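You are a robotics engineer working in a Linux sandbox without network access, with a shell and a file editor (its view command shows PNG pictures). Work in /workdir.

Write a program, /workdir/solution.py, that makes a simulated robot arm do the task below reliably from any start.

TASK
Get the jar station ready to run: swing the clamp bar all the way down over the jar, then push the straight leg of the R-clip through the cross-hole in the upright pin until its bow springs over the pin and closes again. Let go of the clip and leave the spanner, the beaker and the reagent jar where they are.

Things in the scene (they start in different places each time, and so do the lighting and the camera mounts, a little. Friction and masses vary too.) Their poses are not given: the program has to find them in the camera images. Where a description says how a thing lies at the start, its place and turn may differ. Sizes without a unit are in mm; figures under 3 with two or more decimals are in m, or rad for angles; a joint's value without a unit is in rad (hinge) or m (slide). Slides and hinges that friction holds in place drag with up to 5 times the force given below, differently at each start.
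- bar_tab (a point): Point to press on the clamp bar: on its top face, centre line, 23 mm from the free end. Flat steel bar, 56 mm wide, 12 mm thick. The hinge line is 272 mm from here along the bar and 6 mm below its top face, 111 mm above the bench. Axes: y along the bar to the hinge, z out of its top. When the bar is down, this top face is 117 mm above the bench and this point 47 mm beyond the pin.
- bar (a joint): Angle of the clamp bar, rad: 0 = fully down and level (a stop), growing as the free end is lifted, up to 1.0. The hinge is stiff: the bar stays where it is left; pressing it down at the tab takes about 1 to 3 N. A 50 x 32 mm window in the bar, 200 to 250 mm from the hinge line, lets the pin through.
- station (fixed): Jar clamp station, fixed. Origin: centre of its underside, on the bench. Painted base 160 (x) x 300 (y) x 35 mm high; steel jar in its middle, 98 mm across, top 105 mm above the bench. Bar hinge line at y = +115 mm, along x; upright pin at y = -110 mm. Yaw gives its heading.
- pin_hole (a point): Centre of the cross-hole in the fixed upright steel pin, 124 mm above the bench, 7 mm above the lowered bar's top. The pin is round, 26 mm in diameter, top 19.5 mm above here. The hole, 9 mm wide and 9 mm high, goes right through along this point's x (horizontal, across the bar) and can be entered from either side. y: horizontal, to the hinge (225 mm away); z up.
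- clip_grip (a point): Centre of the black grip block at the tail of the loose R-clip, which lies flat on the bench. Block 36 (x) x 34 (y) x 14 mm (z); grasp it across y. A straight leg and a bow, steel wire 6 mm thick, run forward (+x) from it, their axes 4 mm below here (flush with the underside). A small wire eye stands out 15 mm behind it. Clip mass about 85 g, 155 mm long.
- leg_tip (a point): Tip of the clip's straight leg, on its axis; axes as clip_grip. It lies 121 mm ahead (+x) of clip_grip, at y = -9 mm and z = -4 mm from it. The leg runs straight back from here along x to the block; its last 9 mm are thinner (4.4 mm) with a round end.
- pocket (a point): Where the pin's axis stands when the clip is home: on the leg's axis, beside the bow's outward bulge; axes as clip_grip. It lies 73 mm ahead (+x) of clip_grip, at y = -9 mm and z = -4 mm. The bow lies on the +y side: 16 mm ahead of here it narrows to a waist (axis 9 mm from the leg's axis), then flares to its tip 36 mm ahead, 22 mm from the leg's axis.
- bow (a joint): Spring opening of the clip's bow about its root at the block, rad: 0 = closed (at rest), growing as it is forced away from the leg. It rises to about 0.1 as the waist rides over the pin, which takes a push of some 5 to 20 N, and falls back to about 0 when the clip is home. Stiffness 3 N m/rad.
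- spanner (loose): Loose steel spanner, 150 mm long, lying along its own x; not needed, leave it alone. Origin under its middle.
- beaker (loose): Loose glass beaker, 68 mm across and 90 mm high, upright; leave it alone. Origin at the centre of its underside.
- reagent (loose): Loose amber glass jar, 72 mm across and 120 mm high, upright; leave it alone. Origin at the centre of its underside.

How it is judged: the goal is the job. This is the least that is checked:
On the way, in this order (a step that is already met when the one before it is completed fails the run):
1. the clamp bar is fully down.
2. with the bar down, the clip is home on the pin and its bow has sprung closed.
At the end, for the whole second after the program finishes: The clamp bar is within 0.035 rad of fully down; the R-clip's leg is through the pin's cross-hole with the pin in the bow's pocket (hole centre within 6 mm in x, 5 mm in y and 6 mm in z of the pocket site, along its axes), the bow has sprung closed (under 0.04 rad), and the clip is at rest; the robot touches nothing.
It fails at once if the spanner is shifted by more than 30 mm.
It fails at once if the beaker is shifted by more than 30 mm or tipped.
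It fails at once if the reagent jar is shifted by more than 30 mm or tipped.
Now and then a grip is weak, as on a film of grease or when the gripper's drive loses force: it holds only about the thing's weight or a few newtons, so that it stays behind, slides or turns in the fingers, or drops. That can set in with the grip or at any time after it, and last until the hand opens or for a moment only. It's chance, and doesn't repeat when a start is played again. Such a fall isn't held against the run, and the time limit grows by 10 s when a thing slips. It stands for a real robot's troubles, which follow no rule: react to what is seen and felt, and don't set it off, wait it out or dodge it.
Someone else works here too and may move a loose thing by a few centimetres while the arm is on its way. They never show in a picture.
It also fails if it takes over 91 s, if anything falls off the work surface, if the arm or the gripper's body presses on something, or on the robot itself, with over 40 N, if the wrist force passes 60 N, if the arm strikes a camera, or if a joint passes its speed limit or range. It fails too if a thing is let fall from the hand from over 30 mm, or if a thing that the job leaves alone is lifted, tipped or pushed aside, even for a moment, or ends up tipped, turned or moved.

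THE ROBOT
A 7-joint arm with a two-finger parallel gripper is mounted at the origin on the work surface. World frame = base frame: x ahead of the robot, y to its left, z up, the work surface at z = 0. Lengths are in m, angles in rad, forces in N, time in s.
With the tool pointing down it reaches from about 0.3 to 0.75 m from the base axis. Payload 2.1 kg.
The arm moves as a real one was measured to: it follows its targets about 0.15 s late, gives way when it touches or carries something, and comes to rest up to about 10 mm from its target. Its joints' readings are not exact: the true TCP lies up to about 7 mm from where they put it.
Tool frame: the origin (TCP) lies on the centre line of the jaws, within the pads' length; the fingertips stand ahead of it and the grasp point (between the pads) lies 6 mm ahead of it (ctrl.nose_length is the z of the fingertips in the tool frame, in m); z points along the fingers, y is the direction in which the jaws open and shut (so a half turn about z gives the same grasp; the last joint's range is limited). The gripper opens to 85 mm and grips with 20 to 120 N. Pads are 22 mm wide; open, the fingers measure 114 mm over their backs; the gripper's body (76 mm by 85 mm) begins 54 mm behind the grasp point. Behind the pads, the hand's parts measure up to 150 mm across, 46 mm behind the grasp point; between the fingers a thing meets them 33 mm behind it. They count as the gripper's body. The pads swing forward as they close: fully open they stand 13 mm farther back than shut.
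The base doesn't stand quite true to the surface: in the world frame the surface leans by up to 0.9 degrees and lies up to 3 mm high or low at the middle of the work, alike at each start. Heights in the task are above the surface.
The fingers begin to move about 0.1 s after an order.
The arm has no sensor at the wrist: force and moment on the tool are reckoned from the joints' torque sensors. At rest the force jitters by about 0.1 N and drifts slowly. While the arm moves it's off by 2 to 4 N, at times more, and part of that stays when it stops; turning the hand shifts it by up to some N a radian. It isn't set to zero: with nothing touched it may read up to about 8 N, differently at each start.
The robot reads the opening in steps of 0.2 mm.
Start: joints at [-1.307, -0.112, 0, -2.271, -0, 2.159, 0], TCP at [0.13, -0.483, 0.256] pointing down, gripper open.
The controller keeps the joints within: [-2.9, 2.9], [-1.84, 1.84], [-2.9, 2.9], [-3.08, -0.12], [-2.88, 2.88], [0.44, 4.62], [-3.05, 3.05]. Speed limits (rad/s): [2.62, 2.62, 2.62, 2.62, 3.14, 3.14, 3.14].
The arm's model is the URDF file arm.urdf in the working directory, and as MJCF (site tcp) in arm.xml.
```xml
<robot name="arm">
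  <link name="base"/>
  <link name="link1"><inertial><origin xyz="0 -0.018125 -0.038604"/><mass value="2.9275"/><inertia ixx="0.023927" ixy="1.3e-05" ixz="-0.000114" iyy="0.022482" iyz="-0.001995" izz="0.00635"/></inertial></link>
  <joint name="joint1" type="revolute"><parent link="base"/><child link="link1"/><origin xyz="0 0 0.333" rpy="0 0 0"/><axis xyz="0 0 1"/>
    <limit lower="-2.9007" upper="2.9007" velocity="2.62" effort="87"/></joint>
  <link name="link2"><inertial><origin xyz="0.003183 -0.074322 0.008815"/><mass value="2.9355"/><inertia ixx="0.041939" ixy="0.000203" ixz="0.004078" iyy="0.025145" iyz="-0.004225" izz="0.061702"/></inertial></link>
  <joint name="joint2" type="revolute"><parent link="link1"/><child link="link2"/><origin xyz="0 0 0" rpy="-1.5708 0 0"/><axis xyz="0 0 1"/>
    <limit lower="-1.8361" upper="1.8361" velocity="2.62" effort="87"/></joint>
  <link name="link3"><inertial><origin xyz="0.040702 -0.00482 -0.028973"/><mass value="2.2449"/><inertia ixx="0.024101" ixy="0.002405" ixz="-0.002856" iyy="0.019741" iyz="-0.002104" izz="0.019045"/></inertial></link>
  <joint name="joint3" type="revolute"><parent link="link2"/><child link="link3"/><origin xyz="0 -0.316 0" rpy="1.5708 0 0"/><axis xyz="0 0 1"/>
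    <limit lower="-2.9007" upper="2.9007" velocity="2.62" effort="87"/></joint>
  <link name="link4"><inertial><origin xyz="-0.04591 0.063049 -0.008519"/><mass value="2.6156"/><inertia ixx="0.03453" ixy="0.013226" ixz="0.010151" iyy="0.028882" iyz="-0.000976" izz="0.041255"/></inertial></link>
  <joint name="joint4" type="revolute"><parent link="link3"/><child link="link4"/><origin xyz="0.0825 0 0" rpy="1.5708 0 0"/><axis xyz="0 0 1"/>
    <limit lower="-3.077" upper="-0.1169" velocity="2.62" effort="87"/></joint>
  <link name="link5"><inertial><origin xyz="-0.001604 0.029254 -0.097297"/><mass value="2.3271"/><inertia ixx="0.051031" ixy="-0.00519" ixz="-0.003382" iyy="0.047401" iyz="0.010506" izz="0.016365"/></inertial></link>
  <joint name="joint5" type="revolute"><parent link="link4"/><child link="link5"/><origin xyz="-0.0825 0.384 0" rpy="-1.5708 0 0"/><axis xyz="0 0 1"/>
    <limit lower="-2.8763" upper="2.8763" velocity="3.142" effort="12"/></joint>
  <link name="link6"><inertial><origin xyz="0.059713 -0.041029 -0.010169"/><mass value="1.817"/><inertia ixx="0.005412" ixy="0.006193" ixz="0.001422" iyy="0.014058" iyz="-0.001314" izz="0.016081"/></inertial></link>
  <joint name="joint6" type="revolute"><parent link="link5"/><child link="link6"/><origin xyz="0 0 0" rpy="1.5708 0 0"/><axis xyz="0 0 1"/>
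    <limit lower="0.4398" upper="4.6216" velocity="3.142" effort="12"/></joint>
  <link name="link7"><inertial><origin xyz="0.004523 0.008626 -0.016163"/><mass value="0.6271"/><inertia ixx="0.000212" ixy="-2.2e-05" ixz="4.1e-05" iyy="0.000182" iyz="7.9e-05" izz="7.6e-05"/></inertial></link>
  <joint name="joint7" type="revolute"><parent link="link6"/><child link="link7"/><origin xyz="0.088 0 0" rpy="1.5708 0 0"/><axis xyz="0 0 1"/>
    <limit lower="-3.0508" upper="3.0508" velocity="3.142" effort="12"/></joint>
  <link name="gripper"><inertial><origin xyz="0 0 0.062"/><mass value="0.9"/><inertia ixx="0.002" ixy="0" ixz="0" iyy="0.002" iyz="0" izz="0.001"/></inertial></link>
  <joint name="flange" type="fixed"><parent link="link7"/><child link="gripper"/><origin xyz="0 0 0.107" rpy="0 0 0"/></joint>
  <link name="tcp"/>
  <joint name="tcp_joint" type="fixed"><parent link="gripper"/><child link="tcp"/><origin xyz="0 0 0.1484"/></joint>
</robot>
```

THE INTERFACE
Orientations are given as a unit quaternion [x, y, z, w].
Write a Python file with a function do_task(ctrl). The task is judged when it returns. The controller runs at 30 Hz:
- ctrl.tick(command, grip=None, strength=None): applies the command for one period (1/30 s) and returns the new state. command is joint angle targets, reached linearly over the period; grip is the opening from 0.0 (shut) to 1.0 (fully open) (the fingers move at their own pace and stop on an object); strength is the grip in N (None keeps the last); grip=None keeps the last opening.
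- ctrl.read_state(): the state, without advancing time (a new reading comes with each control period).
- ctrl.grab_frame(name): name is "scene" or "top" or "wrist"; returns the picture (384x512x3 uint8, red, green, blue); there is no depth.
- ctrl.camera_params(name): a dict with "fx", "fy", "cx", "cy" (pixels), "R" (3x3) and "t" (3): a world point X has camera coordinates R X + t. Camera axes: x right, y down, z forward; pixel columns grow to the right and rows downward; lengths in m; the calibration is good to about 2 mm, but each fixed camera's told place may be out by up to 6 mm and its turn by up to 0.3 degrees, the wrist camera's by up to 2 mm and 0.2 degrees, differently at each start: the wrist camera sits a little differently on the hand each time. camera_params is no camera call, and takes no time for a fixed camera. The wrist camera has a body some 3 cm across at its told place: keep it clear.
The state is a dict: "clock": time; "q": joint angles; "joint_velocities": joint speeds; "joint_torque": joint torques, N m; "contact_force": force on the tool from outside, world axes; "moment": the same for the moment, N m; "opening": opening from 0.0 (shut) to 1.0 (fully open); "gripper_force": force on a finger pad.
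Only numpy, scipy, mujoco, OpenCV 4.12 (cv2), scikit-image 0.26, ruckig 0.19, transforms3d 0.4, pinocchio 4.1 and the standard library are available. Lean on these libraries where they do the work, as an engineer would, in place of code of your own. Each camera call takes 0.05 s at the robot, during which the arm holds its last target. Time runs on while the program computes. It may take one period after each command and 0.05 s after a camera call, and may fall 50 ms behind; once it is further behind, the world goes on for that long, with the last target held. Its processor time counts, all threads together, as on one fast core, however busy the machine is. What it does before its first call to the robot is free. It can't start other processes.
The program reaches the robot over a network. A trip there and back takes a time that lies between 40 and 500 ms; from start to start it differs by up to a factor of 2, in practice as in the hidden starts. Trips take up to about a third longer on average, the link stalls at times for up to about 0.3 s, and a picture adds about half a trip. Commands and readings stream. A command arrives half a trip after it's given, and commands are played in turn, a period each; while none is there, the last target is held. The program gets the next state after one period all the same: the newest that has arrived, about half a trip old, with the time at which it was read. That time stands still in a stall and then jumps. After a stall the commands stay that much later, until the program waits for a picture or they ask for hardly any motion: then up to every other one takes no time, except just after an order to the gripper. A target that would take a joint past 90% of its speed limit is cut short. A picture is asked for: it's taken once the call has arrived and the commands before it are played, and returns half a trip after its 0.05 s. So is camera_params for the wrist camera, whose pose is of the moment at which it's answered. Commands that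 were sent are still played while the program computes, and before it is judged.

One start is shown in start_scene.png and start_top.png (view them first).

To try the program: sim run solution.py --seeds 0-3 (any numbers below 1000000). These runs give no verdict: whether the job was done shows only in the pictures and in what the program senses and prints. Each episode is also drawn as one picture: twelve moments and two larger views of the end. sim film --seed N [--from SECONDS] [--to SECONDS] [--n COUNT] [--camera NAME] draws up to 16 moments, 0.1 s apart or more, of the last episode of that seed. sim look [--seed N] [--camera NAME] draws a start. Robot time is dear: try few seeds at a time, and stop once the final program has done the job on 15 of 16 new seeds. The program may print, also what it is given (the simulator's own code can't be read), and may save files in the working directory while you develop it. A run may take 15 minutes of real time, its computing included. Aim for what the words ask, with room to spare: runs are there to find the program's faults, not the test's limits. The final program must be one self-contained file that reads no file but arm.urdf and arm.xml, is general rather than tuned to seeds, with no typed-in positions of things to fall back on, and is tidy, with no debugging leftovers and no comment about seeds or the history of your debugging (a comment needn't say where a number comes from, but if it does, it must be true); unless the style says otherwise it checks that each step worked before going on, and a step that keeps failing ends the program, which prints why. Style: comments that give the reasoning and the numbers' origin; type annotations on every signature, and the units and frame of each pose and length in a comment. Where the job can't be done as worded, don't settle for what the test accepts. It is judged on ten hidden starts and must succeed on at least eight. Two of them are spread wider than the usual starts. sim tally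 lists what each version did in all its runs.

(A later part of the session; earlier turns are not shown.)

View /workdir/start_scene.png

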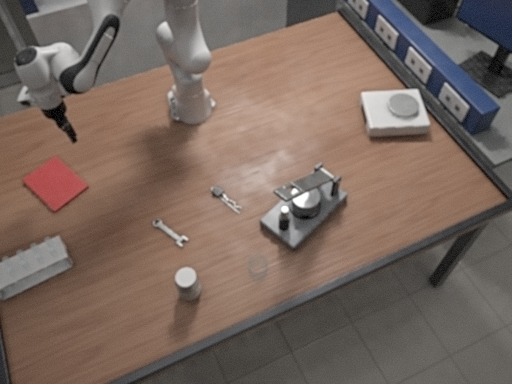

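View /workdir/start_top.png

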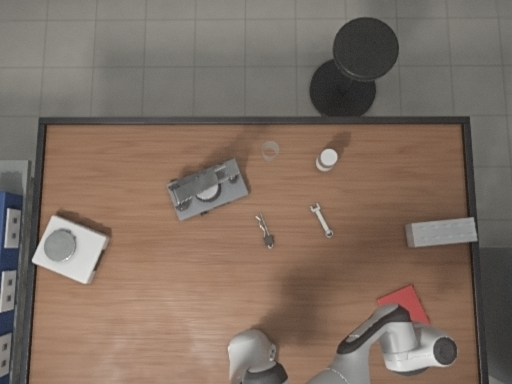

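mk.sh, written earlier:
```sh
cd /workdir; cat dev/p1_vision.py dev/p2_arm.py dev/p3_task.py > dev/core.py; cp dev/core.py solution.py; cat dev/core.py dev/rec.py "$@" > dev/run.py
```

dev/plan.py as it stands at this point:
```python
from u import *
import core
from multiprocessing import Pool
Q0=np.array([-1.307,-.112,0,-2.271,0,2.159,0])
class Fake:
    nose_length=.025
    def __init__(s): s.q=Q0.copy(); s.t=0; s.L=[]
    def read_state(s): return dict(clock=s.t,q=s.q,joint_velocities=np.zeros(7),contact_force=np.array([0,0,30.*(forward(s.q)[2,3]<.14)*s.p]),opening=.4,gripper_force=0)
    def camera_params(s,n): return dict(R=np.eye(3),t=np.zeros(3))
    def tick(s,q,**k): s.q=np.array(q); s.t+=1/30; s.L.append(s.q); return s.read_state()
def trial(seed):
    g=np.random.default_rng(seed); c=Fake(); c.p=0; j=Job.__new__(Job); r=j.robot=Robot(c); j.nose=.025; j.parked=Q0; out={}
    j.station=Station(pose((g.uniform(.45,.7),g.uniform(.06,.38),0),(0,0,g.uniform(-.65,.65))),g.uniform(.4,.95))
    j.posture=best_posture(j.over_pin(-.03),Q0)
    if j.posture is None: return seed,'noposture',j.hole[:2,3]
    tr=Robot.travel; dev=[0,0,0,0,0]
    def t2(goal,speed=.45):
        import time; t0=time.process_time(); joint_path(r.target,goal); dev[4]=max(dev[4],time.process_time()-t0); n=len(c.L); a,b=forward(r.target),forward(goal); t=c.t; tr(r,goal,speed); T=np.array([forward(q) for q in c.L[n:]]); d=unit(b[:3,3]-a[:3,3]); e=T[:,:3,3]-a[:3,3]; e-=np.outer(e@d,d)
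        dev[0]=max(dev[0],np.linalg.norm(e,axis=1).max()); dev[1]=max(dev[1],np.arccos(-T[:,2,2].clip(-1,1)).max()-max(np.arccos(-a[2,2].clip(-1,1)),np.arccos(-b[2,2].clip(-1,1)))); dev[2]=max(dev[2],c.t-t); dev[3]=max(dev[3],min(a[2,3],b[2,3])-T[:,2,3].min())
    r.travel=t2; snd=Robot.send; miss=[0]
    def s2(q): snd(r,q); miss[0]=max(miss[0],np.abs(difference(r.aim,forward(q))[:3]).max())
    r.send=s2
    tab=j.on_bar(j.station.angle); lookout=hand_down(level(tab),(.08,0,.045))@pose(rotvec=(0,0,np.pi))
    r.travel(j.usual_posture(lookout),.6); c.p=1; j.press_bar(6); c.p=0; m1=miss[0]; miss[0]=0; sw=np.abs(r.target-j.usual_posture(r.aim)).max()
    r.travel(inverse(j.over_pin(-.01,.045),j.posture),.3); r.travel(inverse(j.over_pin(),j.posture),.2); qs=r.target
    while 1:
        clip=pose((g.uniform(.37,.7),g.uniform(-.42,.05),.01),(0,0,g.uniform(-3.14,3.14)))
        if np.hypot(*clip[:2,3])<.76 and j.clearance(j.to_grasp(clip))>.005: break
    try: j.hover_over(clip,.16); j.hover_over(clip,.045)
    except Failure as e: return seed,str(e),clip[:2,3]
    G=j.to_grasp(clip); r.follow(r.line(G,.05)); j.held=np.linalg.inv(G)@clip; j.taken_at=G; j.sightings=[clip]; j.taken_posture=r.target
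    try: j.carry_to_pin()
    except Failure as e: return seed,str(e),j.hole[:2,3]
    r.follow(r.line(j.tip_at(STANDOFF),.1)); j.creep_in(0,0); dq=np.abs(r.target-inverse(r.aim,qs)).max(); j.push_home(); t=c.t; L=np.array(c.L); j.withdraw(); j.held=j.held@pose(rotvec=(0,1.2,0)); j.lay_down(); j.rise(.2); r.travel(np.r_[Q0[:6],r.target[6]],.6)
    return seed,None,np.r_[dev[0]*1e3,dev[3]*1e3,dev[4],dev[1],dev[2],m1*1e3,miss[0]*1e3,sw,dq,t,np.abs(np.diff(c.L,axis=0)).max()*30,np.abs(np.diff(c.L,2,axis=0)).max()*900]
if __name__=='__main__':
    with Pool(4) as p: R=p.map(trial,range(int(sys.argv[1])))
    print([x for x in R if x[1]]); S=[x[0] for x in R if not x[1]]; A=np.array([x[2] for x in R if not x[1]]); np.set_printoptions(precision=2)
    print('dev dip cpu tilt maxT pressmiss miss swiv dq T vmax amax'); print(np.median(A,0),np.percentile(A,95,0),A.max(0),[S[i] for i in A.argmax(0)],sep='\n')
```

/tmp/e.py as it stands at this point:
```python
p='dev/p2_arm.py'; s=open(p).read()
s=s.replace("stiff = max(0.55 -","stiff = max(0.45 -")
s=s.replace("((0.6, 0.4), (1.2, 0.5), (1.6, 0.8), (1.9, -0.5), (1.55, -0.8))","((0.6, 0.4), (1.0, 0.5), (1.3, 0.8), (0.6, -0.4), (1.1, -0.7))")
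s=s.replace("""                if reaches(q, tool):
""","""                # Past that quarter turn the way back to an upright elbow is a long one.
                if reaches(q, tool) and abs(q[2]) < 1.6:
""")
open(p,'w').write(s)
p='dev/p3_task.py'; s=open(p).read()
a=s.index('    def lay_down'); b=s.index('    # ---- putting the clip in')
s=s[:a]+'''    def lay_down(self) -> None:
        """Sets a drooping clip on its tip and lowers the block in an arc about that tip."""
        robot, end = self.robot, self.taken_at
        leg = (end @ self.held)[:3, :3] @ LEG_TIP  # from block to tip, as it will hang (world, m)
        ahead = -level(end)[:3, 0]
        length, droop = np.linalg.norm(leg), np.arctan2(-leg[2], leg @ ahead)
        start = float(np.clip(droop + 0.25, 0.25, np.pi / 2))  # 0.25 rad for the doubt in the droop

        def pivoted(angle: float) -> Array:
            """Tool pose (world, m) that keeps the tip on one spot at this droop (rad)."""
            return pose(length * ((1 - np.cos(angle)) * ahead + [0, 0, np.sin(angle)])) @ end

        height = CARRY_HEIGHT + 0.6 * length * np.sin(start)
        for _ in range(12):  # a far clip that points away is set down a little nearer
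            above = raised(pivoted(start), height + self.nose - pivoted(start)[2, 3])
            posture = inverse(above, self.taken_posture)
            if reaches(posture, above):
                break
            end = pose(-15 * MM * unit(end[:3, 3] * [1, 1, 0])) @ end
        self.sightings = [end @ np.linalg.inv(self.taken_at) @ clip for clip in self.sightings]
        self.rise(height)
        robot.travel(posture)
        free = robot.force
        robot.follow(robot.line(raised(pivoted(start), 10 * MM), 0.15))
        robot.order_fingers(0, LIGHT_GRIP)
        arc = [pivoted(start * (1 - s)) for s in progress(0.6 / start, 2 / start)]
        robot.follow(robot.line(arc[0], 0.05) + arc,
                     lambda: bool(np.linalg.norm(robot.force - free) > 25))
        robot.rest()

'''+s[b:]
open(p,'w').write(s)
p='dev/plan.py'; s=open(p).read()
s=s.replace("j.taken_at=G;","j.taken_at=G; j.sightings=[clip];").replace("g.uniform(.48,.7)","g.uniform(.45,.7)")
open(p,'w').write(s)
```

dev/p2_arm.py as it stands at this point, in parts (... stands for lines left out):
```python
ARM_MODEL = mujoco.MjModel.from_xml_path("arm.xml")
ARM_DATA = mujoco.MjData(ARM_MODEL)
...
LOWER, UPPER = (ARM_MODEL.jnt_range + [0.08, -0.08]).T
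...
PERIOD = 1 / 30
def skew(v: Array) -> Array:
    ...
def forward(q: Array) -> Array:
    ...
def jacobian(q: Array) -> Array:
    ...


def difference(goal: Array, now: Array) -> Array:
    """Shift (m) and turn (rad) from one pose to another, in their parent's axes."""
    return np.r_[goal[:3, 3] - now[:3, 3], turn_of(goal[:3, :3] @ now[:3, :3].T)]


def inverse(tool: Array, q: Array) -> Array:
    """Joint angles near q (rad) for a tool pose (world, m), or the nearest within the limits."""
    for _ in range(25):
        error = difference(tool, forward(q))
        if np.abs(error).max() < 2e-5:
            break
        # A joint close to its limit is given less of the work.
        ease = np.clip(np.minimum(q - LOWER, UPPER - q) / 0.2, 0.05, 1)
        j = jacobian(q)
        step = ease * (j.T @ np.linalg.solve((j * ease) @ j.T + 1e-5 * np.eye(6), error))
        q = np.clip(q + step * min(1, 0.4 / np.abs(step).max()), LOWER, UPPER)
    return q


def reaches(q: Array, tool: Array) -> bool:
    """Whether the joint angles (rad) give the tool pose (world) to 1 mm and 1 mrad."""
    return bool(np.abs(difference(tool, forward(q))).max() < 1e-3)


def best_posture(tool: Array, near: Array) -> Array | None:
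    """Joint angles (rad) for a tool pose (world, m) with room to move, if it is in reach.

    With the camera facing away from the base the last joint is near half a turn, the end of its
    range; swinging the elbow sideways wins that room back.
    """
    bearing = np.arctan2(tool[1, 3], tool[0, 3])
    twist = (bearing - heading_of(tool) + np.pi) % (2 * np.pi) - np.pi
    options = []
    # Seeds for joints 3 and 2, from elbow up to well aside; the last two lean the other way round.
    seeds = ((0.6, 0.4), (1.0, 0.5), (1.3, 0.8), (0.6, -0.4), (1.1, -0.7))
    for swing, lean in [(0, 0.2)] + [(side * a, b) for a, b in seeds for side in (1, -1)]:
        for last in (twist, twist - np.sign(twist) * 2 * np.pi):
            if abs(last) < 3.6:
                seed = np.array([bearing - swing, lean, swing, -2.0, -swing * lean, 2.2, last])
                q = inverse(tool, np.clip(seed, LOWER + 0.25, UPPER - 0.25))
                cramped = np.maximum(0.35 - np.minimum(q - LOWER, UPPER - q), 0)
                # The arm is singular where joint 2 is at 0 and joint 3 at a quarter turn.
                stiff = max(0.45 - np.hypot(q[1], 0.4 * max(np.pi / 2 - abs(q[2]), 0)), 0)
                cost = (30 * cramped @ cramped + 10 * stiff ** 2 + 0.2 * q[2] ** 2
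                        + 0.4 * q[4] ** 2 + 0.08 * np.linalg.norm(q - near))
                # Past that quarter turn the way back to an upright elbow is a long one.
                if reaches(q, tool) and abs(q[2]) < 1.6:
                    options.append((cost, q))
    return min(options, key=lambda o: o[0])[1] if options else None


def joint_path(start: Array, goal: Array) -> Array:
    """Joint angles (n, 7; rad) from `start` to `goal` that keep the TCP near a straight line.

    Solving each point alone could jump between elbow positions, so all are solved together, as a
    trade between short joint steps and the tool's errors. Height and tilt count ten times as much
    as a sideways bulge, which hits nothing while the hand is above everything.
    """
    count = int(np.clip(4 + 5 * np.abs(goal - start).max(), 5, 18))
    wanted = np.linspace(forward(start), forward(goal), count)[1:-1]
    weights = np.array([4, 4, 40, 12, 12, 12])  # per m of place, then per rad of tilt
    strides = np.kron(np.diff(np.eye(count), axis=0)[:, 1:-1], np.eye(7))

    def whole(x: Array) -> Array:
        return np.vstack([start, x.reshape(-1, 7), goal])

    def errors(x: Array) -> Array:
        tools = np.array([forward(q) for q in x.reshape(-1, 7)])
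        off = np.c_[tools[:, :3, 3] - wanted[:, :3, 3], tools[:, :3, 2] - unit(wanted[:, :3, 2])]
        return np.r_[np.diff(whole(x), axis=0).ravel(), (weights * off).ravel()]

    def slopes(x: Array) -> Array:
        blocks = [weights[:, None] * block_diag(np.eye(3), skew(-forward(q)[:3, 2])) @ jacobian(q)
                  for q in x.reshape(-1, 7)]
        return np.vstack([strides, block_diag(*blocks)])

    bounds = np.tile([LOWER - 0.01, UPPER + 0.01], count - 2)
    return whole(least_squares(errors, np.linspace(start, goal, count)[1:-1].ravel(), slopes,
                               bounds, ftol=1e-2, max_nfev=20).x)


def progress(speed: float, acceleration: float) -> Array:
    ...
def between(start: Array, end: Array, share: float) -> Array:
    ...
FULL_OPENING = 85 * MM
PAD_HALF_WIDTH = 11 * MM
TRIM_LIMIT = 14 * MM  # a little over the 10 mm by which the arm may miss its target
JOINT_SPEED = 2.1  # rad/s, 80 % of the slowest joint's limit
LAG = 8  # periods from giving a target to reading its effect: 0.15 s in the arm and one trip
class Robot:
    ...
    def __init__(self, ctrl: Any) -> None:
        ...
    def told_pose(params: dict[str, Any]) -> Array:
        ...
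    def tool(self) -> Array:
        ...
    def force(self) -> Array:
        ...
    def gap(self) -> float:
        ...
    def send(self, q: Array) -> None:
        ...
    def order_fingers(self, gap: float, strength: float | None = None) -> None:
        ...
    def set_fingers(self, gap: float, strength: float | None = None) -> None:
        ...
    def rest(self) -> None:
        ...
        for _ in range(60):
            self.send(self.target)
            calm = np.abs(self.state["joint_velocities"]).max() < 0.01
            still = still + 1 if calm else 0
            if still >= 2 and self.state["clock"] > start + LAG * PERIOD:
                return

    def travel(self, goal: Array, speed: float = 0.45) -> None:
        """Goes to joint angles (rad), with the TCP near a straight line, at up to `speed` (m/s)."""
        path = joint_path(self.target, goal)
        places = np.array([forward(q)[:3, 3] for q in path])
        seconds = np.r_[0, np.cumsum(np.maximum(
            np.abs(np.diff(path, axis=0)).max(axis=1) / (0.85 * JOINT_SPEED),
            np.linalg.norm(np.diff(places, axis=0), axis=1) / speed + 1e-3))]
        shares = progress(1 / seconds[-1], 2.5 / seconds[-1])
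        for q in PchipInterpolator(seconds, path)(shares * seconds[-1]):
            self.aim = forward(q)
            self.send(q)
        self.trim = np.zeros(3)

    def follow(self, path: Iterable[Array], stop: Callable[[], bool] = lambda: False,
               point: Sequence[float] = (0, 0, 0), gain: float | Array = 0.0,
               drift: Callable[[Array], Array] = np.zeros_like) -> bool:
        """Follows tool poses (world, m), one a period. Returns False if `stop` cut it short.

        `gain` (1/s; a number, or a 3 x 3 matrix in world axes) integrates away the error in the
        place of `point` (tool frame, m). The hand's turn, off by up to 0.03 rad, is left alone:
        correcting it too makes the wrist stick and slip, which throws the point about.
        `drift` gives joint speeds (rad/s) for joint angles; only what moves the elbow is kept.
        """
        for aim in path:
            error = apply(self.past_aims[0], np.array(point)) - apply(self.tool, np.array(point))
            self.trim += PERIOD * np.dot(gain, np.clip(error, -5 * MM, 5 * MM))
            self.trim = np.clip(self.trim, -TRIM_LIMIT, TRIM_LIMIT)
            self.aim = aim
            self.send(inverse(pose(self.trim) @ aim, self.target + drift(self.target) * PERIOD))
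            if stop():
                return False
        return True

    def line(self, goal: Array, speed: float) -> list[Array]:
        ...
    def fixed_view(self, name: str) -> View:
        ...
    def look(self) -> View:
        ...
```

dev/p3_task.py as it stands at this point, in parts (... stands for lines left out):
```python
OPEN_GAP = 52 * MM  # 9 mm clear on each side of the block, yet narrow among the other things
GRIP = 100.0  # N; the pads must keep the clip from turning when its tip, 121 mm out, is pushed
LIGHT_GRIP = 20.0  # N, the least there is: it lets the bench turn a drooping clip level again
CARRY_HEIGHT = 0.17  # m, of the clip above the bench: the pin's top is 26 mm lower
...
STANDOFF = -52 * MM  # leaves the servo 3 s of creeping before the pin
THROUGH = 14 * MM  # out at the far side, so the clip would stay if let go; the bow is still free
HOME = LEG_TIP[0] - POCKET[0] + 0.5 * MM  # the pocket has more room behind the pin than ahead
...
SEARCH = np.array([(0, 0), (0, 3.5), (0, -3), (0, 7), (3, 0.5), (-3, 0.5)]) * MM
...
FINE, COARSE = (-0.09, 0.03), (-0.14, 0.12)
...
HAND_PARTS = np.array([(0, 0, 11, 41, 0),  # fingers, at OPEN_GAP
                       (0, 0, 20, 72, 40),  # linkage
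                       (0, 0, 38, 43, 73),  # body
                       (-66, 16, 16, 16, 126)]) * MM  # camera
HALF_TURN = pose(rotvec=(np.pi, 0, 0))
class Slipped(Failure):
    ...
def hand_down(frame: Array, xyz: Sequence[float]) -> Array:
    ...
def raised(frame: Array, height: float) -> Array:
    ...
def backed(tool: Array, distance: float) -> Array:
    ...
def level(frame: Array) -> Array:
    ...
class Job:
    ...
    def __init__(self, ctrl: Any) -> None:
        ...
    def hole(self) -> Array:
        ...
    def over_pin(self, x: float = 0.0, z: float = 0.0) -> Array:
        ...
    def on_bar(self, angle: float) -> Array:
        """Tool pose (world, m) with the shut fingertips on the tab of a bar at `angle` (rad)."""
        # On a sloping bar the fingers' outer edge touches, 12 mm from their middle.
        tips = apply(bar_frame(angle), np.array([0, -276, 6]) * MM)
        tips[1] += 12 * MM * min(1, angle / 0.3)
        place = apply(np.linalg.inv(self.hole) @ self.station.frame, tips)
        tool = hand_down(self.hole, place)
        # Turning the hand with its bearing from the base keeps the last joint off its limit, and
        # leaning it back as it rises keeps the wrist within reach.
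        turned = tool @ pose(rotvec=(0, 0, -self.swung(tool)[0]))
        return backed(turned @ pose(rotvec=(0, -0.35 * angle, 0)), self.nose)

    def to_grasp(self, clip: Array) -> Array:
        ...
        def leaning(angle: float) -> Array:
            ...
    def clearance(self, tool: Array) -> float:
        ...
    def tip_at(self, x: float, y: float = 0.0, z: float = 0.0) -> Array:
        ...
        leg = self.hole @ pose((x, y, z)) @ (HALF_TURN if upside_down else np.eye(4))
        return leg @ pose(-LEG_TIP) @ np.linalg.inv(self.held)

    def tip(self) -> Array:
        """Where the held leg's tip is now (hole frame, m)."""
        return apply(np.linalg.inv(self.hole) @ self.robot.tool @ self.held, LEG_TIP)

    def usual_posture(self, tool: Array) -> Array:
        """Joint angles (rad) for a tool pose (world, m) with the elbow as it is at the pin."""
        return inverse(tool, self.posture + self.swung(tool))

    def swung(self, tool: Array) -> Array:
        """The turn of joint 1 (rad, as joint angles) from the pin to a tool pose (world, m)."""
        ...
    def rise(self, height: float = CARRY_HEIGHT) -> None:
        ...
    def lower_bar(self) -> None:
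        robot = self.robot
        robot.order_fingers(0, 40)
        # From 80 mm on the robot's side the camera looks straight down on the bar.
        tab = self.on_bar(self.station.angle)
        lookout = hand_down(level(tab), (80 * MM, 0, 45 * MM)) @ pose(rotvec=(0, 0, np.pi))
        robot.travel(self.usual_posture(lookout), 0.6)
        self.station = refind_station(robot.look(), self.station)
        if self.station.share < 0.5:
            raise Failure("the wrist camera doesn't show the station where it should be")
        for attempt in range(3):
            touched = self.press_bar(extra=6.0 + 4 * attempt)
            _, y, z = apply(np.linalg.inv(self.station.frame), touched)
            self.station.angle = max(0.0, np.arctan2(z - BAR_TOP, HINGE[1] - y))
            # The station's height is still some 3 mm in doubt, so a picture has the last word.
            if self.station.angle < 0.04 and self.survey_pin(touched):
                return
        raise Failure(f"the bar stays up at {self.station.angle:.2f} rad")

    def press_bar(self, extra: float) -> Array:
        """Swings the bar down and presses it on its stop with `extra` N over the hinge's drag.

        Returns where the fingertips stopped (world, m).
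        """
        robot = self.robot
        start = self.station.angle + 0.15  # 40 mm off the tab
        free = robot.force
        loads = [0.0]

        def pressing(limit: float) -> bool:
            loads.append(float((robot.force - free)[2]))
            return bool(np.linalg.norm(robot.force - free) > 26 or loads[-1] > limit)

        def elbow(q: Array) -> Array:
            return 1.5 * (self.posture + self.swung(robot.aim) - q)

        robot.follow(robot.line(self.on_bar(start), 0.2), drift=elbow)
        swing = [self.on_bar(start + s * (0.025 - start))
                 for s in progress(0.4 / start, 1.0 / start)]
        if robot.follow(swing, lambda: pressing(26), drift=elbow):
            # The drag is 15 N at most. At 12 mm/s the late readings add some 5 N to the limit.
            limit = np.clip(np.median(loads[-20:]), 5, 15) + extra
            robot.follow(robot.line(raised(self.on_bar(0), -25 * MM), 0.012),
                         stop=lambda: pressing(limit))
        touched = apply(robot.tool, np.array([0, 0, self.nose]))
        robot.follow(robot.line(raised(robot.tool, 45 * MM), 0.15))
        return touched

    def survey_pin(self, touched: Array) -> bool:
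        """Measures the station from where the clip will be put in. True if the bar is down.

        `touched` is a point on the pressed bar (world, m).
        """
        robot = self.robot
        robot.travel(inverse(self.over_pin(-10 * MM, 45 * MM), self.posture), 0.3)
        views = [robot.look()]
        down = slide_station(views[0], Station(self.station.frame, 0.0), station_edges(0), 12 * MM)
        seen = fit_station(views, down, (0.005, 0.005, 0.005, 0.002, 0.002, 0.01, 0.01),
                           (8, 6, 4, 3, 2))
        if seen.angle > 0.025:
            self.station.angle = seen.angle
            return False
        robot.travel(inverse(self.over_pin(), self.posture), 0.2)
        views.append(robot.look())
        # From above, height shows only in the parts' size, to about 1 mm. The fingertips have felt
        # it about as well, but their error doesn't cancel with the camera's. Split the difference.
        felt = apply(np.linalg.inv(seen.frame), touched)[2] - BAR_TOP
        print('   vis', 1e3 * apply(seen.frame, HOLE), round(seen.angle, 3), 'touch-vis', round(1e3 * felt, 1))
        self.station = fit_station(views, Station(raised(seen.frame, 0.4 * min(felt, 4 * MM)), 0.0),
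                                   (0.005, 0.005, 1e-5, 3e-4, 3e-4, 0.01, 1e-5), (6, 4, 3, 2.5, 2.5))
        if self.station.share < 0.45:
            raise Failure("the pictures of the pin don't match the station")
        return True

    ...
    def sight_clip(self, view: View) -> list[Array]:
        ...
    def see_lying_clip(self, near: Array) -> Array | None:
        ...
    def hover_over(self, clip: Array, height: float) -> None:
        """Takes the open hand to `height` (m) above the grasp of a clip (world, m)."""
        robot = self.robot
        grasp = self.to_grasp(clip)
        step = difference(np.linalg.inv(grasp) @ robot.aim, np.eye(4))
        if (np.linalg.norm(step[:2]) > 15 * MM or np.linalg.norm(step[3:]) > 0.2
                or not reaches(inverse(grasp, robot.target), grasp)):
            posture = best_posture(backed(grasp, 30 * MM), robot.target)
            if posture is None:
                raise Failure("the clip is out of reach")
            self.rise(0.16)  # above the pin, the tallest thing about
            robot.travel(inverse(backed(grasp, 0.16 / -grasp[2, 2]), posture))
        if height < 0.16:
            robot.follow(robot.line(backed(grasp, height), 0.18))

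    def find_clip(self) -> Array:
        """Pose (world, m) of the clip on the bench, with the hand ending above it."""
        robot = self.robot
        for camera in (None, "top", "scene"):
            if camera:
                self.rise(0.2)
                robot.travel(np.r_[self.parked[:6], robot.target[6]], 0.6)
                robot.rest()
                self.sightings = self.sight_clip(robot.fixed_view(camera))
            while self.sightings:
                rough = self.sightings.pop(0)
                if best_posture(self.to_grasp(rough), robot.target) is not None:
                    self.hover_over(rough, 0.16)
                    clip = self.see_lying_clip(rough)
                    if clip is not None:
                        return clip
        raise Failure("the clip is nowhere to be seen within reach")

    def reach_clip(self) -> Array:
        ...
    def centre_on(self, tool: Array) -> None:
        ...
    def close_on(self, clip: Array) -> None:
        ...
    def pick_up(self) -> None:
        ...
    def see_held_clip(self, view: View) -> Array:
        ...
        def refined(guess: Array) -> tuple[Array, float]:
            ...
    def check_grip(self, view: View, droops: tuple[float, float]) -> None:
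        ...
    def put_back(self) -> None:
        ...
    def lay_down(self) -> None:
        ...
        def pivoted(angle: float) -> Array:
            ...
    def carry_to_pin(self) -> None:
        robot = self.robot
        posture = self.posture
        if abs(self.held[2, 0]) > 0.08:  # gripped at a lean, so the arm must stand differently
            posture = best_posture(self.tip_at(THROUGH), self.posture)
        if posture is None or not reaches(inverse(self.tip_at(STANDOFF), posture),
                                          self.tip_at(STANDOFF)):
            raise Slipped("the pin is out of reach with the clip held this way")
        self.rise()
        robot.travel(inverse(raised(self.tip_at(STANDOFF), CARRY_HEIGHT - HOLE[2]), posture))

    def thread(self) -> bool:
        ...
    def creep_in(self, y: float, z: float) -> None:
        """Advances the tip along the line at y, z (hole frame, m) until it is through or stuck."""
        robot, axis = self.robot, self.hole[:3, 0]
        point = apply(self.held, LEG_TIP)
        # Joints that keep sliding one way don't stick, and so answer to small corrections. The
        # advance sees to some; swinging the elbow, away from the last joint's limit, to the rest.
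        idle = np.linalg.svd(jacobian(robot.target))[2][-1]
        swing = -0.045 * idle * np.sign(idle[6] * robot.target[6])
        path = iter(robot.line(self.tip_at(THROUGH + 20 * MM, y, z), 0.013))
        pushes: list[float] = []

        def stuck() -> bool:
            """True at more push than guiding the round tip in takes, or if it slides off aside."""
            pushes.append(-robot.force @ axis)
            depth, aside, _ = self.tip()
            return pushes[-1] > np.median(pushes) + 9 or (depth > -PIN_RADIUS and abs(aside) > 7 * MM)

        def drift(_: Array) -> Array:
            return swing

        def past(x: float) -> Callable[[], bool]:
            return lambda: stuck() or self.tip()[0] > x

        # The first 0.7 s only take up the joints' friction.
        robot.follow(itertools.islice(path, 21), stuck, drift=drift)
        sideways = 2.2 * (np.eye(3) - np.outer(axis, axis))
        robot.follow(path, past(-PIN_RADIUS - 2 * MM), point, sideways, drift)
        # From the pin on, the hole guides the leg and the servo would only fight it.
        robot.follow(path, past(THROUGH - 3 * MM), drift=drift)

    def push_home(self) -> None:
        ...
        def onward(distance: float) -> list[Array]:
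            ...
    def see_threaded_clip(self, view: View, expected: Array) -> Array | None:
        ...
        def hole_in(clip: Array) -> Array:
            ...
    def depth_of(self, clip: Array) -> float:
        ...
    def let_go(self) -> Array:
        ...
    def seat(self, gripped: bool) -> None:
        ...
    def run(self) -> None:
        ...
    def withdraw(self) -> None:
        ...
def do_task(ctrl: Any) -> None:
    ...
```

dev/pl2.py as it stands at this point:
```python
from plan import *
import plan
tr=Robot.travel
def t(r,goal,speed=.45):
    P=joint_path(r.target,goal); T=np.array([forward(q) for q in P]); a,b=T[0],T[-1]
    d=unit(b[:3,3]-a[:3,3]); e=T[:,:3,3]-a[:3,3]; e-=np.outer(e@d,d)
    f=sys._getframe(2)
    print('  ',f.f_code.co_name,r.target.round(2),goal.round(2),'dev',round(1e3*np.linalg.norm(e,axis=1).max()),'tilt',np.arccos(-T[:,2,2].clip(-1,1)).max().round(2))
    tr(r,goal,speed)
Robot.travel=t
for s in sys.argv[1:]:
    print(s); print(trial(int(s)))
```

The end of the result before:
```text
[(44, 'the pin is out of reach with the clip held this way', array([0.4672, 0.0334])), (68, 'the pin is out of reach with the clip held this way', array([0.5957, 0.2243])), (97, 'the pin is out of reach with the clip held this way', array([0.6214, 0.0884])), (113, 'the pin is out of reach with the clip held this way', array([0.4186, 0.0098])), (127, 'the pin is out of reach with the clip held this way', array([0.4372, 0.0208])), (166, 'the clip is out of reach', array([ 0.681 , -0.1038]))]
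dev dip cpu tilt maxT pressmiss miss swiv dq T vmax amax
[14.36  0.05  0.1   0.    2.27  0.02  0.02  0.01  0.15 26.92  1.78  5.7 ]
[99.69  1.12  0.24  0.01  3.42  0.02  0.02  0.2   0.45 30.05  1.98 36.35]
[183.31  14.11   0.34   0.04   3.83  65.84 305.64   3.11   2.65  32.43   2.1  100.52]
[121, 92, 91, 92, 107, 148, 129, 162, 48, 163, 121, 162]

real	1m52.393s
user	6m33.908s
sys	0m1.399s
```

```bash
cd /workdir && export OMP_NUM_THREADS=1; sed -i 's/^    G=j.to_grasp(clip);/    out=sys.argv[0].endswith("pl2.py") and print("  hole",j.hole[:2,3],heading_of(j.hole),"clip",clip[:2,3],heading_of(clip),"post",j.posture.round(2))\n&/' dev/plan.py; python dev/pl2.py 68 97 148 129 162 48 92 121
```

```text
68
   trial [-1.31 -0.11  0.   -2.27  0.    2.16  0.  ] [-1.33  0.08  1.81 -1.86 -0.08  1.84 -2.93] dev 39 tilt 0.0
   trial [-0.56  0.55  0.96 -1.84 -0.53  2.12 -2.67] [-0.72  0.32  1.16 -2.14 -0.37  2.23 -2.71] dev 1 tilt 0.01
   trial [-0.72  0.32  1.16 -2.14 -0.37  2.23 -2.71] [-0.6   0.43  1.03 -2.12 -0.5   2.29 -2.63] dev 0 tilt 0.0
   hover_over [-0.67  0.36  1.11 -2.1  -0.41  2.23 -2.69] [-0.14  0.55 -0.   -1.53 -0.    2.08 -0.96] dev 5 tilt 0.0
  hole [0.5957 0.2243] 0.22557895358080815 clip [ 0.692  -0.0944] -2.3221094315155995 post [-0.69  0.34  1.11 -2.24 -0.43  2.34 -2.66]
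(68, 'the pin is out of reach with the clip held this way', array([0.5957, 0.2243]))
97
   trial [-1.31 -0.11  0.   -2.27  0.    2.16  0.  ] [-1.31  0.27  1.74 -1.78 -0.27  1.72 -2.81] dev 44 tilt 0.0
   trial [-0.81  0.53  0.98 -1.87 -0.52  2.13 -2.69] [-0.99  0.28  1.21 -2.17 -0.34  2.25 -2.75] dev 1 tilt 0.01
   trial [-0.99  0.28  1.21 -2.17 -0.34  2.25 -2.75] [-0.85  0.41  1.06 -2.16 -0.48  2.31 -2.66] dev 0 tilt 0.0
   hover_over [-0.93  0.33  1.14 -2.14 -0.39  2.24 -2.72] [-0.16 -0.2  -0.   -2.56 -0.    2.36 -0.37] dev 5 tilt 0.0
  hole [0.6214 0.0884] 0.025326576000044954 clip [ 0.4294 -0.0691] -2.9307549826151704 post [-0.96  0.31  1.15 -2.27 -0.41  2.36 -2.7 ]
(97, 'the pin is out of reach with the clip held this way', array([0.6214, 0.0884]))
148
   trial [-1.31 -0.11  0.   -2.27  0.    2.16  0.  ] [ 2.59 -0.02 -2.33 -1.81 -0.01  1.82  2.97] dev 51 tilt 0.0
   trial [ 2.81 -0.46 -2.73 -1.73 -0.21  2.16  2.95] [ 1.26  0.38 -1.12 -2.07  0.43  2.2   2.74] dev 69 tilt 0.01
   trial [ 1.26  0.38 -1.12 -2.07  0.43  2.2   2.74] [ 1.15  0.49 -1.01 -2.06  0.54  2.26  2.68] dev 0 tilt 0.0
   hover_over [ 1.21  0.42 -1.07 -2.04  0.46  2.19  2.72] [ 0.05 -0.02 -0.   -2.36 -0.    2.34  0.93] dev 4 tilt 0.0
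  hole [0.6429 0.1312] 0.3102443548818816 clip [0.4975 0.0238] 2.2601746878215088 post [ 1.24  0.4  -1.07 -2.17  0.48  2.31  2.69]
   carry_to_pin [ 0.05 -0.03 -0.   -2.35 -0.    2.32  0.93] [ 0.14 -0.07  0.04 -2.4   0.    2.33  2.97] dev 0 tilt 0.0
   lay_down [ 2.22  0.35 -2.11 -2.3   0.35  2.08  2.75] [ 0.18 -0.3   0.07 -2.44  0.02  2.14  1.11] dev 40 tilt 0.0
   trial [ 0.07 -0.08 -0.02 -2.32 -0.    2.24  0.93] [-1.31 -0.11  0.   -2.27  0.    2.16  0.93] dev 14 tilt 0.0
(148, None, array([69.633 ,  2.0274,  0.1698,  0.0055,  2.7667, 65.8371,  0.0203,  2.0446,  0.0754, 28.6333,  2.095 , 52.1825]))
129
   trial [-1.31 -0.11  0.   -2.27  0.    2.16  0.  ] [ 0.06 -0.2   0.03 -2.    0.01  1.8   2.61] dev 5 tilt 0.0
   trial [-0.02  0.33  0.01 -1.89 -0.    2.22  2.69] [ 0.    0.04  0.01 -2.26 -0.    2.31  2.64] dev 0 tilt 0.01
   trial [ 0.    0.04  0.01 -2.26 -0.    2.31  2.64] [ 0.01  0.14  0.01 -2.27 -0.    2.41  2.65] dev 0 tilt 0.0
   hover_over [ 0.01  0.08  0.01 -2.24 -0.    2.32  2.65] [-0.17  1.59  0.2  -0.6  -0.    0.52  0.43] dev 7 tilt 1.67
   hover_over [-0.17  1.59  0.2  -0.6  -0.    0.52  0.43] [-0.17  1.59  0.2  -0.6  -0.    0.52  0.43] dev 0 tilt 1.67
  hole [0.6005 0.0393] 0.5175661736237928 clip [ 0.6261 -0.0475] 2.5735742309418828 post [-0.01  0.08 -0.   -2.36 -0.    2.43  2.62]
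   carry_to_pin [-0.17  1.59  0.2  -0.6  -0.    0.52  0.43] [-0.   -0.35 -0.14 -2.81  0.71  2.77  1.85] dev 12 tilt 1.67
   lay_down [-0.29 -0.65 -0.01 -2.84  0.55  2.45  1.94] [-0.35  0.34  0.3  -1.65  0.14  1.56  0.5 ] dev 2 tilt 0.48
   trial [-0.17  1.59  0.2  -0.6  -0.    0.52  0.43] [-1.31 -0.11  0.   -2.27  0.    2.16  0.43] dev 22 tilt 1.67
(129, None, array([ 22.238 ,   0.0166,   0.0869,   0.0016,   2.0333,   0.0199, 305.6447,   0.0217,   0.0392,  28.8   ,   2.0912,  99.8503]))
162
   trial [-1.31 -0.11  0.   -2.27  0.    2.16  0.  ] [-0.72 -0.69  0.66 -2.28  0.4   1.7   2.6 ] dev 6 tilt 0.0
   trial [ 1.75  0.08 -1.79 -2.36  0.1   2.35  2.93] [-0.87 -0.48  0.94 -2.62  0.51  2.26  2.62] dev 7 tilt 0.01
   trial [-0.87 -0.48  0.94 -2.62  0.51  2.26  2.62] [-0.98 -0.33  1.07 -2.64  0.44  2.43  2.68] dev 1 tilt 0.0
   hover_over [-0.91 -0.43  0.98 -2.6   0.48  2.29  2.65] [-0.36 -0.32 -0.   -2.68 -0.    2.36 -1.88] dev 0 tilt 0.0
  hole [0.4885 0.0266] 0.1882910359905665 clip [ 0.3714 -0.1405] -1.6234094804730566 post [-0.88 -0.42  0.99 -2.72  0.54  2.4   2.61]
   carry_to_pin [-0.36 -0.33 -0.   -2.67 -0.    2.34 -1.88] [-0.68 -0.79  0.75 -2.87  0.61  2.14  2.5 ] dev 0 tilt 0.0
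   lay_down [-0.77 -0.95  0.7  -2.74  0.58  1.86  2.45] [-0.51 -0.3  -0.09 -2.43 -0.03  2.14 -2.1 ] dev 1 tilt 0.0
   trial [-0.39 -0.38  0.03 -2.63  0.01  2.25 -1.89] [-1.31 -0.11  0.   -2.27  0.    2.16 -1.89] dev 9 tilt 0.0
(162, None, array([  9.1166,   0.4308,   0.1251,   0.0015,   3.1333,   0.05  ,   0.018 ,   3.1091,   0.1312,  31.7667,   1.9767, 100.5189]))
48
   trial [-1.31 -0.11  0.   -2.27  0.    2.16  0.  ] [-1.4   0.61  2.04 -2.02 -0.54  1.7  -2.44] dev 135 tilt 0.01
   trial [-1.14  0.69  1.43 -2.11 -0.8   2.07 -2.37] [-1.3   0.63  1.68 -2.33 -0.75  2.11 -2.31] dev 0 tilt 0.01
   trial [-1.3   0.63  1.68 -2.33 -0.75  2.11 -2.31] [-1.16  0.63  1.49 -2.33 -0.81  2.21 -2.29] dev 0 tilt 0.0
   hover_over [-1.25  0.62  1.62 -2.31 -0.75  2.13 -2.32] [-0.08  0.11  0.02 -2.21  0.1   2.42  2.44] dev 18 tilt 0.12
  hole [0.5489 0.1407] 0.017940708570213126 clip [ 0.5853 -0.0143] 0.564214032441892 post [-1.27  0.62  1.59 -2.42 -0.82  2.22 -2.26]
   carry_to_pin [-0.08  0.11  0.02 -2.21  0.1   2.41  2.44] [ 0.96 -0.45 -0.61 -2.74 -0.46  2.42 -2.44] dev 1 tilt 0.12
   lay_down [ 1.05 -0.67 -0.61 -2.66 -0.5   2.14 -2.37] [ 0.04  0.34  0.   -1.68  0.07  2.12  2.59] dev 1 tilt 0.12
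   trial [-0.06  0.05 -0.01 -2.19  0.1   2.33  2.44] [-1.31 -0.11  0.   -2.27  0.    2.16  2.44] dev 11 tilt 0.12
(48, None, array([141.1799,   0.011 ,   0.2933,   0.009 ,   3.3667,   0.02  ,   0.0198,   0.0404,   2.65  ,  29.7667,   1.8541,  11.0385]))
92
   trial [-1.31 -0.11  0.   -2.27  0.    2.16  0.  ] [-1.74  0.62  1.97 -2.1  -0.58  1.79 -2.51] dev 100 tilt 0.0
   trial [-1.36  0.72  1.39 -2.04 -0.82  2.04 -2.45] [-1.56  0.65  1.64 -2.3  -0.77  2.09 -2.4 ] dev 0 tilt 0.01
   trial [-1.56  0.65  1.64 -2.3  -0.77  2.09 -2.4 ] [-1.42  0.65  1.46 -2.29 -0.83  2.18 -2.37] dev 0 tilt 0.0
   hover_over [-1.5   0.64  1.58 -2.27 -0.77  2.11 -2.41] [-0.04 -0.36 -0.   -2.72 -0.    2.36 -0.27] dev 5 tilt 0.0
  hole [ 0.5789 -0.0237] -0.19458298894170606 clip [ 0.3825 -0.017 ] -2.9201628243227167 post [-1.53  0.64  1.56 -2.39 -0.84  2.2  -2.35]
   carry_to_pin [-0.04 -0.37 -0.   -2.71 -0.    2.34 -0.27] [-1.92  0.68  1.97 -2.58 -0.75  2.13 -2.34] dev 79 tilt 0.0
   lay_down [-1.91  0.84  2.11 -2.47 -0.73  1.87 -2.31] [-0.11 -0.9  -0.04 -2.87 -0.03  1.96 -0.34] dev 66 tilt 0.0
   trial [ 0.97 -0.76 -0.98 -2.63 -0.69  2.03  0.27] [-1.31 -0.11  0.   -2.27  0.    2.16  0.27] dev 5 tilt 0.0
(92, None, array([99.809 , 14.1102,  0.3316,  0.0366,  2.2333,  0.02  , 10.6586,  0.0426,  0.05  , 26.4333,  2.0492, 28.3621]))
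121
   trial [-1.31 -0.11  0.   -2.27  0.    2.16  0.  ] [ 0.83  0.01 -0.76 -1.84  0.01  1.85  2.75] dev 6 tilt 0.0
   trial [ 0.47  0.53 -0.54 -1.66  0.32  2.11  2.62] [ 0.67  0.22 -0.64 -2.08  0.17  2.25  2.65] dev 0 tilt 0.01
   trial [ 0.67  0.22 -0.64 -2.08  0.17  2.25  2.65] [ 0.64  0.33 -0.6  -2.07  0.26  2.33  2.6 ] dev 0 tilt 0.0
   hover_over [ 0.66  0.27 -0.63 -2.05  0.2   2.25  2.64] [ 0.98 -0.43 -1.08 -2.67 -1.26  2.65 -1.84] dev 1 tilt 0.48
  hole [0.6532 0.055 ] 0.4215383395008153 clip [ 0.5659 -0.0473] -0.34845579890306144 post [ 0.65  0.25 -0.62 -2.18  0.21  2.37  2.61]
   carry_to_pin [ 2.63  0.28 -2.62 -2.8  -0.2   3.   -2.58] [-0.05 -0.22  0.05 -2.71  0.78  2.85  2.01] dev 33 tilt 0.48
   lay_down [-0.3  -0.54  0.17 -2.77  0.65  2.56  2.1 ] [ 0.12  0.13 -0.23 -2.13 -0.2   2.72 -2.74] dev 1 tilt 0.48
   trial [ 2.7   0.42 -2.63 -2.82  0.04  2.89 -2.76] [-1.31 -0.11  0.   -2.27  0.    2.16 -2.76] dev 183 tilt 0.48
(121, None, array([183.3063,   2.1521,   0.137 ,   0.0018,   3.3   ,   0.0199,   0.0199,   0.0253,   0.6535,  30.1333,   2.0979,  53.4089]))
```

```bash
cd /workdir && cat > /tmp/e.py <<'E'
p='dev/p2_arm.py'; s=open(p).read()
a=s.index('def inverse'); b=s.index('def reaches')
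s=s[:a]+'''def slant(q: Array) -> float:
    """Sine of the elbow axis' slope for joint angles (rad): 0 is elbow up, else swung aside."""
    return float(np.sin(q[1]) * np.sin(q[2]))


def inverse(tool: Array, q: Array) -> Array:
    """Joint angles near q (rad) for a tool pose (world, m), or the nearest within the limits.

    The spare freedom keeps the elbow's slant, so that a pose gives one posture by whatever way.
    """
    kept = slant(q)
    for _ in range(25):
        error = difference(tool, forward(q))
        if np.abs(error).max() < 2e-5:
            break
        # A joint close to its limit is given less of the work.
        ease = np.clip(np.minimum(q - LOWER, UPPER - q) / 0.1, 0.05, 1)
        j = jacobian(q)
        solver = ease[:, None] * j.T @ np.linalg.inv((j * ease) @ j.T + 1e-5 * np.eye(6))
        step = solver @ error
        slope = np.array([0, np.cos(q[1]) * np.sin(q[2]), np.sin(q[1]) * np.cos(q[2]), 0, 0, 0, 0])
        idle = ease * slope - solver @ j @ (ease * slope)
        step += idle * (kept - slant(q) - slope @ step) / (slope @ idle + 0.02)
        q = np.clip(q + step * min(1, 0.4 / np.abs(step).max()), LOWER, UPPER)
    return q


'''+s[b:]
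a=s.index('    options = []\n'); b=s.index('    return min(options')
s=s[:a]+'''    options = []
    # A small slant is no option: joints 1 and 3 would whirl as the upper arm passed the vertical.
    for aside, ahead in [(0, 0.2), *itertools.product((0.35, -0.35, 0.5, -0.5), (0.4, -0.4))]:
        lean, swing = np.sign(ahead) * np.hypot(aside, ahead), np.arctan(aside / ahead)
        for last in (twist, twist - np.sign(twist) * 2 * np.pi):
            if abs(last) < 3.6:
                seed = np.array([bearing - swing, lean, swing, -2.0, -aside, 2.2, last])
                q = inverse(tool, np.clip(seed, LOWER + 0.25, UPPER - 0.25))
                # The wrist is singular with joint 6 at half a turn, so that counts as a limit.
                room = np.r_[q - LOWER, UPPER - q, abs(q[5] - np.pi)]
                cost = (60 * np.sum(np.maximum(0.25 - room, 0) ** 2) + abs(aside)
                        + 0.2 * q[2] ** 2 + 0.2 * q[4] ** 2 + 0.08 * np.linalg.norm(q - near))
                if reaches(q, tool):
                    options.append((cost, q))
'''+s[b:]
s=s.replace('''    wanted = np.linspace(forward(start), forward(goal), count)[1:-1]
''','''    first, last = forward(start), forward(goal)
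    wanted = np.linspace(first, last, count)[1:-1]
    # The hand climbs early and sinks late.
    low, high = sorted([first[2, 3], last[2, 3]])
    wanted[:, 2, 3] = high - (high - wanted[:, 2, 3]) ** 3 / max(high - low, MM) ** 2
''')
s=s.replace('''    def travel(self, goal: Array, speed: float = 0.45) -> None:
        """Goes to joint angles (rad), with the TCP near a straight line, at up to `speed` (m/s)."""
''','''    def travel(self, tool: Array, posture: Array, speed: float = 0.45) -> None:
        """Goes to a tool pose (world, m) in a posture like this (rad) at up to `speed` (m/s)."""
        goal = inverse(tool, posture)
        if not reaches(goal, tool):
            raise Failure(f"the hand can't reach {tool[:3, 3].round(2)}")
''')
open(p,'w').write(s)
p='dev/p3_task.py'; s=open(p).read()
a=s.index('    def usual_posture'); b=s.index('    def rise')
s=s[:a]+s[b:]
def rep(x,y):
    global s
    assert x in s,x
    s=s.replace(x,y)
rep("-self.swung(tool)[0]","bearing_of(self.hole) - bearing_of(tool)")
rep("robot.travel(self.usual_posture(lookout), 0.6)","robot.travel(lookout, self.posture, 0.6)")
rep('''        def elbow(q: Array) -> Array:
            return 1.5 * (self.posture + self.swung(robot.aim) - q)

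''','')
rep(", drift=elbow","")
rep("robot.travel(inverse(self.over_pin(-10 * MM, 45 * MM), self.posture), 0.3)","robot.travel(self.over_pin(-10 * MM, 45 * MM), self.posture, 0.3)")
rep("robot.travel(inverse(self.over_pin(), self.posture), 0.2)","robot.travel(self.over_pin(), self.posture, 0.2)")
rep("robot.travel(inverse(backed(grasp, 0.16 / -grasp[2, 2]), posture))","robot.travel(backed(grasp, 0.16 / -grasp[2, 2]), posture)")
rep("robot.travel(np.r_[self.parked[:6], robot.target[6]], 0.6)","parked = np.r_[self.parked[:6], robot.target[6]]\n                robot.travel(forward(parked), parked, 0.6)")
rep("""            posture = inverse(above, self.taken_posture)
            if reaches(posture, above):""","""            if reaches(inverse(above, self.taken_posture), above):""")
rep("robot.travel(posture)","robot.travel(above, self.taken_posture)")
rep("robot.travel(inverse(raised(self.tip_at(STANDOFF), CARRY_HEIGHT - HOLE[2]), posture))","robot.travel(raised(self.tip_at(STANDOFF), CARRY_HEIGHT - HOLE[2]), posture)")
rep('''        def drift(_: Array) -> Array:
            return swing

''','')
rep("swing = -0.045 * idle","drift = -0.045 * idle")
open(p,'w').write(s)
p='dev/p2_arm.py'; s=open(p).read()
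rep("drift: Callable[[Array], Array] = np.zeros_like) -> bool:","drift: float | Array = 0.0) -> bool:")
rep("`drift` gives joint speeds (rad/s) for joint angles; only what moves the elbow is kept.","`drift` is added joint speed (rad/s), of which only what moves the elbow is kept.")
rep("drift(self.target) * PERIOD","drift * PERIOD")
rep("    bearing = np.arctan2(tool[1, 3], tool[0, 3])\n","    bearing = bearing_of(tool)\n")
open(p,'w').write(s)
p='dev/p1_vision.py'; s=open(p).read()
rep("def unit(",'''def bearing_of(frame: Array) -> float:
    """Direction of a pose's place about the parent's z axis (rad)."""
    return float(np.arctan2(frame[1, 3], frame[0, 3]))


def unit(''')
open(p,'w').write(s)
p='dev/plan.py'; s=open(p).read()
rep("def t2(goal,speed=.45):\n","def t2(tool,post,speed=.45):\n        goal=inverse(tool,post)\n")
rep("tr(r,goal,speed)","tr(r,tool,post,speed)")
rep("; e-=np.outer(e@d,d)","; e-=np.outer(e@d,d); e=e[:,:2]")
rep("r.travel(j.usual_posture(lookout),.6)","r.travel(lookout,j.posture,.6)")
rep("j.usual_posture(r.aim)","inverse(r.aim,j.posture)")
rep("r.travel(inverse(j.over_pin(-.01,.045),j.posture),.3); r.travel(inverse(j.over_pin(),j.posture),.2)","r.travel(j.over_pin(-.01,.045),j.posture,.3); r.travel(j.over_pin(),j.posture,.2)")
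rep("r.travel(np.r_[Q0[:6],r.target[6]],.6)","pk=np.r_[Q0[:6],r.target[6]]; r.travel(forward(pk),pk,.6)")
rep("def trial(seed):","def trial(seed):\n    try: return trial0(seed)\n    except Failure as e: return seed,str(e),None\ndef trial0(seed):")
rep("[S[i] for i in A.argmax(0)]","np.array(S)[np.argsort(-A,0)[:4]]")
open(p,'w').write(s)
p='dev/pl2.py'; s=open(p).read()
rep("def t(r,goal,speed=.45):\n","def t(r,tool,post,speed=.45):\n    goal=inverse(tool,post)\n"); rep("tr(r,goal,speed)","tr(r,tool,post,speed)")
open(p,'w').write(s)
E
python /tmp/e.py; sh dev/mk.sh; export OMP_NUM_THREADS=1; time python dev/plan.py 200
```

```text
[(25, 'the pin is out of reach with the clip held this way', array([ 0.4506, -0.0425])), (44, 'the pin is out of reach with the clip held this way', array([0.4672, 0.0334])), (113, 'the pin is out of reach with the clip held this way', array([0.4186, 0.0098])), (121, "the hand can't reach [ 0.48 -0.01  0.19]", array([ 0.5659, -0.0473])), (127, 'the pin is out of reach with the clip held this way', array([0.4372, 0.0208])), (129, "the hand can't reach [ 0.71 -0.1   0.19]", array([ 0.6261, -0.0475])), (136, 'the pin is out of reach with the clip held this way', array([ 0.4293, -0.0141])), (149, 'the pin is out of reach with the clip held this way', array([0.4316, 0.0407])), (156, 'the pin is out of reach with the clip held this way', array([ 0.4297, -0.0338])), (164, 'the pin is out of reach with the clip held this way', array([0.4493, 0.0654])), (166, 'the clip is out of reach', array([ 0.681 , -0.1038]))]
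dev dip cpu tilt maxT pressmiss miss swiv dq T vmax amax
[14.58  0.05  0.1   0.    2.27  0.02  0.02  0.01  0.14 26.97  1.78  5.51]
[93.47  3.04  0.23  0.01  3.45  0.02  0.02  0.05  0.21 29.74  1.84 10.84]
[167.13  11.48   0.3    0.03   3.7   38.32  31.65   0.09   0.23  30.77   2.1   30.44]
[[112 112  38 112  40 179  92  60  26 132 193 193]
 [ 92  52  94  94 107 187  11 103  73 116 112 112]
 [193  92 112 116 132  11 195  53  49 107  92  92]
 [ 52  97 177  61 120 167   7  22 139 163   5  52]]

real	2m23.175s
user	6m47.409s
sys	0m1.519s
```

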